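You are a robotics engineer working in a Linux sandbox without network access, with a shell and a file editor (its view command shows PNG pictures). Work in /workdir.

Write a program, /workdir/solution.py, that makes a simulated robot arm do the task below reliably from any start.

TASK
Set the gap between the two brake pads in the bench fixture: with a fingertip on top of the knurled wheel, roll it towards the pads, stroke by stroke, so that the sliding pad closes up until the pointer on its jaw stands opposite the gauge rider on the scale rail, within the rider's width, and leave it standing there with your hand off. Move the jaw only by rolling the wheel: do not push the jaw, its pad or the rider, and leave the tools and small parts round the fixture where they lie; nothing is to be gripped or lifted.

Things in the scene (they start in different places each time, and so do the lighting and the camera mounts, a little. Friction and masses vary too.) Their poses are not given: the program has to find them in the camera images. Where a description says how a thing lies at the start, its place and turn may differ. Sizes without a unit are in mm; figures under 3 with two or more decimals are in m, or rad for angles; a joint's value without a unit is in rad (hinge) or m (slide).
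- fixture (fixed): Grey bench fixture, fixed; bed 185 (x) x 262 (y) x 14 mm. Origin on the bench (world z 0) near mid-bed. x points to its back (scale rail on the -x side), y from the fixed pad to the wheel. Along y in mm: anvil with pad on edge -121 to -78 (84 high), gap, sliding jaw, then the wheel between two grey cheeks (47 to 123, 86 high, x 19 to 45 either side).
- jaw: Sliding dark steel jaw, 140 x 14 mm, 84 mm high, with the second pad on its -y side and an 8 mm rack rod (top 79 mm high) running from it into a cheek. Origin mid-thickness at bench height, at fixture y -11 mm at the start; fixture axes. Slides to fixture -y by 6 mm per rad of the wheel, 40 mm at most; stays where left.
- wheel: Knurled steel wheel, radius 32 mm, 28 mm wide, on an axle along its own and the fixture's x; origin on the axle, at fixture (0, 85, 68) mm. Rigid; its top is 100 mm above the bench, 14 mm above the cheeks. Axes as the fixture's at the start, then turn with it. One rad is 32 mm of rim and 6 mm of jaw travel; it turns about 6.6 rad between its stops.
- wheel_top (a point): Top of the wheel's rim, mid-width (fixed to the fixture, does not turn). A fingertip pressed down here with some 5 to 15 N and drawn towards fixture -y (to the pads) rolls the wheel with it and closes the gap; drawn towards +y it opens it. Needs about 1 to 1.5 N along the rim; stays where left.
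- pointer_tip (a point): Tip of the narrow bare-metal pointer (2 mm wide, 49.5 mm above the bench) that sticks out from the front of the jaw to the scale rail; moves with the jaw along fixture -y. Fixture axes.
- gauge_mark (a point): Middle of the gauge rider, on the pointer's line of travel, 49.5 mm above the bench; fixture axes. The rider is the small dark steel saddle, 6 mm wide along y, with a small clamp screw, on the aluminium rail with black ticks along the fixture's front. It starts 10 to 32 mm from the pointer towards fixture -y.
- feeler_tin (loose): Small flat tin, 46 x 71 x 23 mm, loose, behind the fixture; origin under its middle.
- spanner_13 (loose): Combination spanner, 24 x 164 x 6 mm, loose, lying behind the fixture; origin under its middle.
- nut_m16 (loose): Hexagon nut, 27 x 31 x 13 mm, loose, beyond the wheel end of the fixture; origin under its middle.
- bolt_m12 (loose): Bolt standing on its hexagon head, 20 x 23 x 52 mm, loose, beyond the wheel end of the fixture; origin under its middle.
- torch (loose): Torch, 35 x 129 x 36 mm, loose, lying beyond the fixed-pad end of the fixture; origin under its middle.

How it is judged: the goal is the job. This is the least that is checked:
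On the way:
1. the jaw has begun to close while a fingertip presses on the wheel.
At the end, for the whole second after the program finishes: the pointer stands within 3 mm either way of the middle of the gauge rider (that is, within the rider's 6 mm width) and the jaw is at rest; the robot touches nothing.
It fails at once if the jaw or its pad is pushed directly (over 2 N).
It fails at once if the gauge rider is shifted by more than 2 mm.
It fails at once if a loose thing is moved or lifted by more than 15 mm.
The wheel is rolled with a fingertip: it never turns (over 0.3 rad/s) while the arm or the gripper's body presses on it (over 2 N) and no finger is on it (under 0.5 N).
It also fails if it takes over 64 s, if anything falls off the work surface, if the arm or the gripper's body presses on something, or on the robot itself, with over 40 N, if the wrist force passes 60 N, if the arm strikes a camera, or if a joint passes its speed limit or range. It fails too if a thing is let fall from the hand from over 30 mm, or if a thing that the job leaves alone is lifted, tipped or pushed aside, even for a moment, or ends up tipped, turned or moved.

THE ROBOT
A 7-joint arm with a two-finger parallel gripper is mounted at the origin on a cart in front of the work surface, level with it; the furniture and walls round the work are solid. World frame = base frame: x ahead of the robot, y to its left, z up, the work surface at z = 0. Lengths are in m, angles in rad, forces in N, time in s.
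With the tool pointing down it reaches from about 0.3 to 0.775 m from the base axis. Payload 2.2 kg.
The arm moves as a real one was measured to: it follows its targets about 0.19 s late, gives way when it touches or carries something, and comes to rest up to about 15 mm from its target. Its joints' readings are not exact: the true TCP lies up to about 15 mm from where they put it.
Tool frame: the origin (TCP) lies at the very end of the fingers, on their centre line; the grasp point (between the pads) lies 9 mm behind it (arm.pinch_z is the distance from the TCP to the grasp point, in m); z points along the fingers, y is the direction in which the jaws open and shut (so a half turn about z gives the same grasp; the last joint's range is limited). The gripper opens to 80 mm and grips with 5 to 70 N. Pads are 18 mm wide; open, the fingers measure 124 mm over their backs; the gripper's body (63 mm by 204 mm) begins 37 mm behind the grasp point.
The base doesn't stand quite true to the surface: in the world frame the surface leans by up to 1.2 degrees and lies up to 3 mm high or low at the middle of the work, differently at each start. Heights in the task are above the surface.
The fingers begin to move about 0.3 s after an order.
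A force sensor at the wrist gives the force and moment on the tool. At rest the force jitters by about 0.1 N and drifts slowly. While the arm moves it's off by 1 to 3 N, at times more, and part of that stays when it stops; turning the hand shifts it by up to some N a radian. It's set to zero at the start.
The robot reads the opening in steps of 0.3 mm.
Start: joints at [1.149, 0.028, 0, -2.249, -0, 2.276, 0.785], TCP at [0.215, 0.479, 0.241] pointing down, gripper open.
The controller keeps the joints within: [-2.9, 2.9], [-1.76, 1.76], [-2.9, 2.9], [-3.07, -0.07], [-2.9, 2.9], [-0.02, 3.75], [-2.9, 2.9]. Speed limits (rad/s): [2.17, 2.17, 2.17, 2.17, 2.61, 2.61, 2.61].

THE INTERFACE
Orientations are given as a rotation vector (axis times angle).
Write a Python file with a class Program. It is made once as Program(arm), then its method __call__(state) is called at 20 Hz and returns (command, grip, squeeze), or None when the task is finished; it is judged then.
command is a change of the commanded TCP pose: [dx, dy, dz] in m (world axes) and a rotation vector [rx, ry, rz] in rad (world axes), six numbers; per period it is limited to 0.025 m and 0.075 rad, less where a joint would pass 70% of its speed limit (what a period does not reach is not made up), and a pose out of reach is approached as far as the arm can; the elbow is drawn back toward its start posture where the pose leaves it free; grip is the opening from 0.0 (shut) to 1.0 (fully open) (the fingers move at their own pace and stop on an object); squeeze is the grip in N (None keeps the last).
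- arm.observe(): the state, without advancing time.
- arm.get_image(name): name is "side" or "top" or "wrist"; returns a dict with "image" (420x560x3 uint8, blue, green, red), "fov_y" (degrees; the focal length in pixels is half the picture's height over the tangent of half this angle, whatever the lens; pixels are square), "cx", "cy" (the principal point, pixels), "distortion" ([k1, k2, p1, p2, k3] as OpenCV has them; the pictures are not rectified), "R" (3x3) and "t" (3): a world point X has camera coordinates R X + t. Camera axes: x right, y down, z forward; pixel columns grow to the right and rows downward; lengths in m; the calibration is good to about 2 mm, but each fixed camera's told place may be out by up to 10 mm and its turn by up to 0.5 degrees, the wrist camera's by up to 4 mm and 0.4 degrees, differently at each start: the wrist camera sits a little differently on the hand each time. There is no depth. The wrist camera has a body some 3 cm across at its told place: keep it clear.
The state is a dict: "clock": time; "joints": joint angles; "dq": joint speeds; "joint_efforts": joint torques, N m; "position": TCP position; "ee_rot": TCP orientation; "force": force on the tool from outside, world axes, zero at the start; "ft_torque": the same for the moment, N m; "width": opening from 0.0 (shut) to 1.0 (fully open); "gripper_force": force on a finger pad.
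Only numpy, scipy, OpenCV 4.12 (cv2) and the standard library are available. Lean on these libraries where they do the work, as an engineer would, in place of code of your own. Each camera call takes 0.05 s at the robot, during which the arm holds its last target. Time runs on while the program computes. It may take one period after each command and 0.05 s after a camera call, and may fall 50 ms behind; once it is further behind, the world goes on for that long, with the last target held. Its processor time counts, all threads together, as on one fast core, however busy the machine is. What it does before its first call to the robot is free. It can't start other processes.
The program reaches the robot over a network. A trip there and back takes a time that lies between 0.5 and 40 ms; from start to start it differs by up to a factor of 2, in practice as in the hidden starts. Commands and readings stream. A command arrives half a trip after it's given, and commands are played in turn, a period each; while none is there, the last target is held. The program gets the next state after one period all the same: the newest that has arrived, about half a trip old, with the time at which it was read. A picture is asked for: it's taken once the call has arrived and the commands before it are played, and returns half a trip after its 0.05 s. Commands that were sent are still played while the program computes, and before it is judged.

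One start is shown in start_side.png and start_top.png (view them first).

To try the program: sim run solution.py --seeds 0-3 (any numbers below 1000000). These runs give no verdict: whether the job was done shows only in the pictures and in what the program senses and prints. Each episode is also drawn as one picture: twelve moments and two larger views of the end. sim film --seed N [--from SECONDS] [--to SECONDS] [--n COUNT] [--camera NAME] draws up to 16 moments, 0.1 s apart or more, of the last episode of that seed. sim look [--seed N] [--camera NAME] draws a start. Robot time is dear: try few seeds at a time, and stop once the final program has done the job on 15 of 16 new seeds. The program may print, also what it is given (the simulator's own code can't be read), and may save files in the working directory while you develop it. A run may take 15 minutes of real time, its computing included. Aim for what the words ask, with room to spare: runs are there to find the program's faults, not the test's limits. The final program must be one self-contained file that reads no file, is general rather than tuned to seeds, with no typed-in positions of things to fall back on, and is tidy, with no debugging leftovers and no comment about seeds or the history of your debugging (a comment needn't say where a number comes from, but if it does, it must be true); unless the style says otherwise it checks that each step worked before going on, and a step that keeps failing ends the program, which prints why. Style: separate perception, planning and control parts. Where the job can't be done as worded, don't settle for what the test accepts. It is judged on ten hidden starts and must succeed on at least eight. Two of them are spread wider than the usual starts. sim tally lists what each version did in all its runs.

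View /workdir/start_side.png

View /workdir/start_top.png

```bash
cd /workdir; ls -la; sim --help; sim run --help; sim look --help; sim film --help; nproc; python3 -V
```

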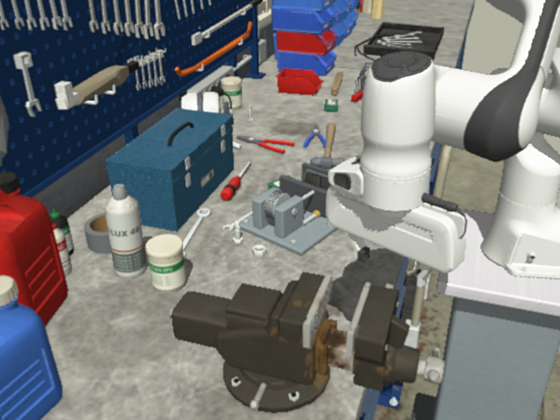

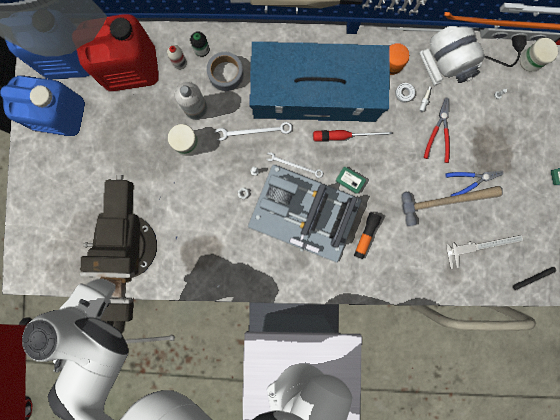

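```text
total 748
drwxr-xr-x  3 agent agent   4096 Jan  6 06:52 .
drwxr-xr-x 23 root  root    4096 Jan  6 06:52 ..
drwxr-xr-x  2 agent agent   4096 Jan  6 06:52 pics
-rw-r--r--  1 agent agent 344544 Jan  1  1970 start_side.png
-rw-r--r--  1 agent agent 405096 Jan  1  1970 start_top.png
usage: sim [-h] {run,look,film,tally} ...

positional arguments:
  {run,look,film,tally}

options:
  -h, --help            show this help message and exit
usage: sim run [-h] [--seeds SEEDS] [--film] program

positional arguments:
  program

options:
  -h, --help     show this help message and exit
  --seeds SEEDS
  --film
usage: sim look [-h] [--seed SEED] [--camera CAMERA]

options:
  -h, --help       show this help message and exit
  --seed SEED
  --camera CAMERA
usage: sim film [-h] [--seed SEED] [--from START] [--to STOP] [--n N]
                [--camera CAMERA]

options:
  -h, --help       show this help message and exit
  --seed SEED
  --from START
  --to STOP
  --n N
  --camera CAMERA
4
Python 3.13.15
```

```bash
cd /workdir; for s in 0 1 2 3 4 5; do sim look --seed $s --camera top; done; sim look --seed 0 --camera wrist; sim look --seed 0; ls -la pics; python3 -c "import cv2,scipy,numpy;print(cv2.__version__,scipy.__version__,numpy.__version__)"; pip list 2>/dev/null
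```

```text
picture: /workdir/pics/look_1.png
picture: /workdir/pics/look_2.png
picture: /workdir/pics/look_3.png
picture: /workdir/pics/look_4.png
picture: /workdir/pics/look_5.png
picture: /workdir/pics/look_6.png
picture: /workdir/pics/look_7.png
picture: /workdir/pics/look_8.png
total 3028
drwxr-xr-x 2 agent agent   4096 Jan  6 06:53 .
drwxr-xr-x 3 agent agent   4096 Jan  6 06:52 ..
-rw-r--r-- 1 agent agent 399553 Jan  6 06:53 look_1.png
-rw-r--r-- 1 agent agent 396663 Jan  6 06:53 look_2.png
-rw-r--r-- 1 agent agent 408122 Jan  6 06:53 look_3.png
-rw-r--r-- 1 agent agent 396665 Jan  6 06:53 look_4.png
-rw-r--r-- 1 agent agent 408482 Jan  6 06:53 look_5.png
-rw-r--r-- 1 agent agent 407821 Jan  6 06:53 look_6.png
-rw-r--r-- 1 agent agent 322400 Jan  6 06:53 look_7.png
-rw-r--r-- 1 agent agent 340760 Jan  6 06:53 look_8.png
4.12.0 1.16.1 2.3.5
```

```bash
cd /workdir; python3 -c "
import cv2,numpy as np
ims=[cv2.resize(cv2.imread(f'pics/look_{i}.png')[110:320,180:460],None,fx=2.2,fy=2.2,interpolation=cv2.INTER_CUBIC) for i in range(1,7)]
cv2.imwrite('m.png',np.vstack([np.hstack(ims[:3]),np.hstack(ims[3:])]))"
```

View /workdir/m.png

View /workdir/pics/look_7.png

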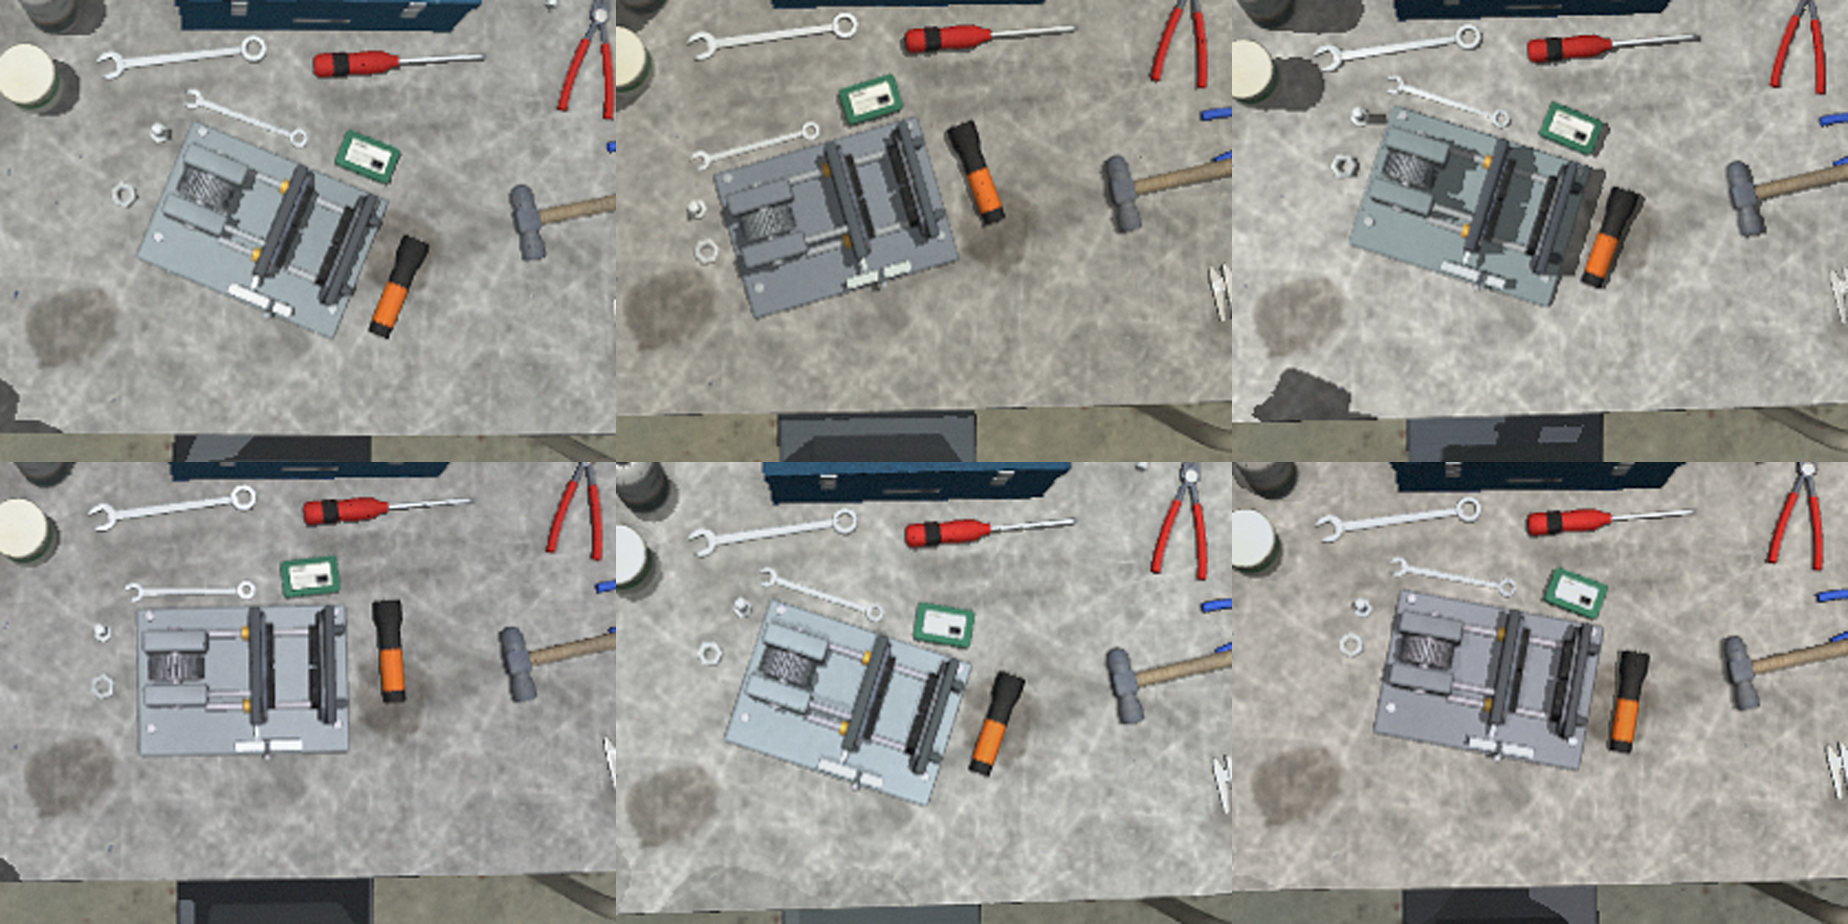

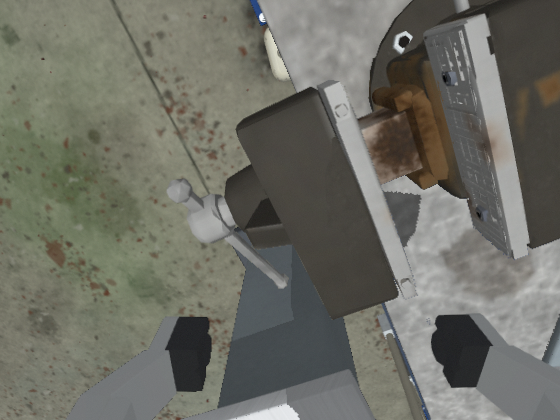

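```bash
cd /workdir; mkdir -p data; cat > explore.py <<'E'
import numpy as np, cv2, pickle, time
from scipy.spatial.transform import Rotation as Rot
class Program:
    def __init__(s, arm):
        s.arm=arm; s.g=s.run(); s.log=[]; s.id=int(time.time()*1000)%100000000
        st=arm.observe(); s.p=np.array(st['position']); s.R=Rot.from_rotvec(st['ee_rot']); s.grip=1
        print(st, arm.pinch_z, s.id)
    def __call__(s,st):
        s.st=st
        return next(s.g,None)
    def move(s,p,R,T):
        p0,R0=s.p.copy(),s.R; n=int(T*20); dr=(R*R0.inv()).as_rotvec()
        for i in range(1,n+1):
            u=i/n; u=u*u*(3-2*u)
            pn=p0+(np.array(p)-p0)*u; Rn=Rot.from_rotvec(dr*u)*R0
            c=np.r_[pn-s.p,(Rn*s.R.inv()).as_rotvec()]; s.p,s.R=pn,Rn
            yield c,s.grip,None
        for i in range(14): yield np.zeros(6),s.grip,None
        print(s.st['clock'],s.p,s.st['position']-s.p,(Rot.from_rotvec(s.st['ee_rot'])*s.R.inv()).as_rotvec(),s.st['force'],s.st['joints'])
    def snap(s,*n):
        for k in n:
            im=s.arm.get_image(k); s.log.append((k,im,dict(s.st)))
    def run(s):
        s.snap('top','side','wrist')
        for k,im,_ in s.log: print(k,{a:b for a,b in im.items() if a!='image'}, -np.array(im['R']).T@im['t'])
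        print(s.R.as_matrix())
        D=lambda a:Rot.from_euler('z',a)*Rot.from_rotvec([np.pi,0,0])
        yield from s.move([0.25,0.45,0.3],s.R,1)
        s.grip=0
        yield from s.move([0.47,0.0,0.3],D(0),3); s.snap('wrist','top','side')
        yield from s.move([0.45,0.0,0.2],D(0),1.5); s.snap('wrist')
        yield from s.move([0.40,0.0,0.15],D(0),1.5); s.snap('wrist')
        yield from s.move([0.48,0.07,0.15],D(0),1.5); s.snap('wrist','top','side')
        yield from s.move([0.48,0.07,0.15],D(-1.2),2.5); s.snap('wrist','top','side')
        pickle.dump(s.log,open(f'data/e_{s.id}.pk','wb'))
E
sim run explore.py --seeds 0-1; ls data
```

```text
seed 0: ran (17.78 s)
  peaks (forces smoothed over 0.04 s; joint_speed as a share of its limit): {'wrist_N': 0.55, 'joint_speed': 0.27}
  printed:
    {'clock': 0.0, 'joints': array([ 1.14889668e+00,  2.66631912e-02, -1.15204668e-03, -2.24811532e+00,
            3.74132480e-09,  2.27646014e+00,  7.85406264e-01]), 'dq': array([-0.00288781, -0.00153052, -0.00247519, -0.00049145,  0.00111185,
            0.00433125,  0.00034749]), 'joint_efforts': array([ 6.89096550e-03, -2.91047899e+01,  1.08369839e-01,  2.05591242e+01,
            4.63168789e-01,  2.18580379e+00, -5.27109024e-02]), 'position': array([0.21569224, 0.47905661, 0.24197667]), 'ee_rot': array([-2.63758716e+00, -1.70503957e+00, -2.24390662e-03]), 'force': array([0., 0., 0.]), 'ft_torque': array([-0.00190081, -0.00122952, -0.00285913]), 'gripper_force': 0.0, 'width': 0.9994285714285716} 0.0088 18454555
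    top {'fov_y': 44.418966415273275, 'cx': 278.7391398359809, 'cy': 208.09110937789035, 'distortion': array([-0.10156068,  0.        ,  0.        ,  0.        ,  0.        ]), 'R': array([[-1.64449442e-04, -9.99951796e-01, -9.81727818e-03],
           [-9.97563988e-01,  8.48866523e-04, -6.97522013e-02],
           [ 6.97571725e-02,  9.78189246e-03, -9.97516041e-01]]), 't': array([0.10308975, 0.50454194, 1.36949931])} [0.40779742 0.0892602  1.4023025 ]
    side {'fov_y': 38.908321360374664, 'cx': 290.6715333892939, 'cy': 208.71238576074276, 'distortion': array([0.00957923, 0.        , 0.        , 0.        , 0.        ]), 'R': array([[-0.95069376, -0.30984879, -0.01323263],
           [-0.14320032,  0.47642158, -0.86747688],
           [ 0.27509097, -0.82280994, -0.49730147]]), 't': array([0.47861576, 0.10507609, 1.30290822])} [0.11164566 1.17028384 0.7454226 ]
    wrist {'fov_y': 65.61807050764776, 'cx': 281.4063732012907, 'cy': 208.2303018747664, 'distortion': array([-0.05042474,  0.        ,  0.        ,  0.        ,  0.        ]), 'R': array([[ 9.11917253e-01, -4.10373968e-01,  3.61767725e-04],
           [-3.81905832e-01, -8.48333177e-01,  3.66713452e-01],
           [-1.50182755e-01, -3.34550485e-01, -9.30333872e-01]]), 't': array([0.01194116, 0.440788  , 0.53354799])} [0.23757987 0.55733416 0.33473056]
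    [[ 4.10552459e-01  9.11836697e-01  7.18391674e-04]
     [ 9.11835429e-01 -4.10553086e-01  1.52077960e-03]
     [ 1.68164057e-03  3.06951752e-05 -9.99998586e-01]]
    1.95 [0.25 0.45 0.3 ] [ 0.00116108  0.00339405 -0.00355656] [ 0.01428824 -0.00470141 -0.01162152] [ 0.20455572  0.31477018 -0.05429951] [ 1.10409013e+00 -7.15366448e-02 -3.94693589e-02 -2.21815443e+00
     -3.16267073e-06  2.16314512e+00  7.13984697e-01]
    5.65 [0.47 0.   0.3 ] [-0.00193429 -0.00220968 -0.00092892] [-0.0109105  -0.00845662  0.01625306] [ 0.68018334 -0.86168434  0.09766967] [ 0.27343765 -0.22673701 -0.26490893 -2.37005745 -0.08392976  2.15774929
      0.83016904]
    8.125 [0.45 0.   0.2 ] [-4.80239439e-06 -1.75664618e-03  2.25837801e-03] [-0.01598813  0.01420181 -0.00313159] [ 1.1674971  -0.68499662 -0.11121614] [ 0.12936592 -0.10532353 -0.12988683 -2.5224575  -0.04395566  2.40329818
      0.82154686]
    10.425 [0.4  0.   0.15] [ 0.00216722 -0.00133757 -0.00075984] [-0.01322449  0.01816042 -0.00228856] [ 1.21053615 -1.18479941  0.26220774] [ 0.06437548 -0.10533017 -0.06728302 -2.70277085 -0.03810882  2.57920447
      0.81764225]
    12.7167 [0.48 0.07 0.15] [-0.00013616 -0.00510781 -0.00011548] [-0.00640806 -0.01945318  0.01898613] [ 0.7080227  -0.64429109 -0.20693535] [ 0.11065922  0.08797971  0.02489615 -2.4633769  -0.02030322  2.56973028
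      0.91882104]
    16.1917 [0.48 0.07 0.15] [-0.00070912 -0.00377683 -0.00027346] [-0.0058069  -0.01755335  0.0207516 ] [ 0.81619288 -2.09002881 -0.17655666] [ 0.16664085  0.08797856 -0.02757105 -2.46337106 -0.01030251  2.56795403
      2.11244829]
seed 1: ran (17.63 s)
  peaks (forces smoothed over 0.04 s; joint_speed as a share of its limit): {'wrist_N': 0.56, 'joint_speed': 0.27}
  printed:
    {'clock': 0.0, 'joints': array([ 1.14890060e+00,  2.66788754e-02, -1.17125285e-03, -2.24811618e+00,
            9.96943584e-07,  2.27647616e+00,  7.85398371e-01]), 'dq': array([-2.45726530e-03, -6.26857882e-05,  3.16744677e-03,  2.27411017e-03,
            1.73164806e-03,  1.65974850e-03,  1.40093282e-03]), 'joint_efforts': array([ -0.29867544, -28.70078835,  -0.1833336 ,  20.75388462,
             0.48126181,   2.22107453,  -0.05349392]), 'position': array([0.21570022, 0.47905492, 0.24196947]), 'ee_rot': array([-2.63759410e+00, -1.70502904e+00, -2.24304388e-03]), 'force': array([0., 0., 0.]), 'ft_torque': array([ 0.00282141, -0.00645526,  0.00190986]), 'gripper_force': 0.0, 'width': 0.9994285714285716} 0.0088 18454222
    top {'fov_y': 44.418966415273275, 'cx': 278.7391398359809, 'cy': 208.09110937789035, 'distortion': array([-0.10156068,  0.        ,  0.        ,  0.        ,  0.        ]), 'R': array([[-0.01909122, -0.99980764,  0.00449599],
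           [-0.99938707,  0.01895083, -0.02943389],
           [ 0.02934302, -0.00505516, -0.99955662]]), 't': array([0.09905045, 0.46409363, 1.38030504])} [0.42519785 0.0972141  1.39290778]
    side {'fov_y': 38.908321360374664, 'cx': 290.6715333892939, 'cy': 208.71238576074276, 'distortion': array([0.00957923, 0.        , 0.        , 0.        , 0.        ]), 'R': array([[-0.95633997, -0.29203743,  0.01131352],
           [-0.15697522,  0.48062609, -0.86276146],
           [ 0.24652107, -0.82686921, -0.50548459]]), 't': array([0.47260017, 0.10777128, 1.32753722])} [0.14161796 1.18391891 0.75868374]
    wrist {'fov_y': 65.61807050764776, 'cx': 281.4063732012907, 'cy': 208.2303018747664, 'distortion': array([-0.05042474,  0.        ,  0.        ,  0.        ,  0.        ]), 'R': array([[ 9.11911975e-01, -4.10385696e-01,  3.62114005e-04],
           [-3.81916357e-01, -8.48327098e-01,  3.66716554e-01],
           [-1.50188037e-01, -3.34551514e-01, -9.30332649e-01]]), 't': array([0.0119394 , 0.44079024, 0.53354249])} [0.23758902 0.55733151 0.33472259]
    [[ 4.10559783e-01  9.11833400e-01  7.17995588e-04]
     [ 9.11832133e-01 -4.10560409e-01  1.52038681e-03]
     [ 1.68112004e-03  3.04817711e-05 -9.99998586e-01]]
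    1.925 [0.25 0.45 0.3 ] [ 0.00114856  0.00337524 -0.00354166] [ 0.01431174 -0.00470502 -0.01161799] [-0.0092109  -0.07620225  0.10975451] [ 1.10412560e+00 -7.16304119e-02 -3.95026521e-02 -2.21822813e+00
     -5.28267627e-07  2.16314704e+00  7.13990191e-01]
    5.625 [0.47 0.   0.3 ] [-0.00194208 -0.00221765 -0.00093698] [-0.01094388 -0.00840153  0.01609347] [-0.97780062  0.19864435  0.21833993] [ 0.27264392 -0.22667225 -0.2641497  -2.37005164 -0.08374949  2.15771382
      0.83017575]
    8.0667 [0.45 0.   0.2 ] [ 9.37201481e-06 -1.75814494e-03  2.26676774e-03] [-0.0159896   0.01420451 -0.00312034] [-0.78950886  0.2464151   0.11338451] [ 0.12905483 -0.10529583 -0.12957529 -2.5224037  -0.04390288  2.40326622
      0.82149356]
    10.35 [0.4  0.   0.15] [ 0.00217767 -0.00134202 -0.00076089] [-0.01322828  0.01818121 -0.00228132] [-1.26462211 -0.05977711  0.18863701] [ 0.06425614 -0.10529121 -0.06716874 -2.70272343 -0.03808715  2.57917482
      0.81761015]
    12.6333 [0.48 0.07 0.15] [-0.00014922 -0.00510756 -0.00012036] [-0.00641232 -0.01945693  0.01900087] [-1.02092546  0.00248157  0.45295305] [ 0.11067401  0.08795891  0.02488628 -2.46342409 -0.02031019  2.56975983
      0.91881746]
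    16.075 [0.48 0.07 0.15] [-0.00072319 -0.00377208 -0.00027724] [-0.00580359 -0.01755411  0.0207443 ] [-1.41714706  0.89448    -0.10649891] [ 0.1665973   0.08795482 -0.02751519 -2.46341755 -0.01030775  2.56797796
      2.1124721 ]
seed 0 drawn, picture: /workdir/pics/film_2_0.png
seed 1 drawn, picture: /workdir/pics/film_2_1.png
2 run
e_18454222.pk
e_18454555.pk
```

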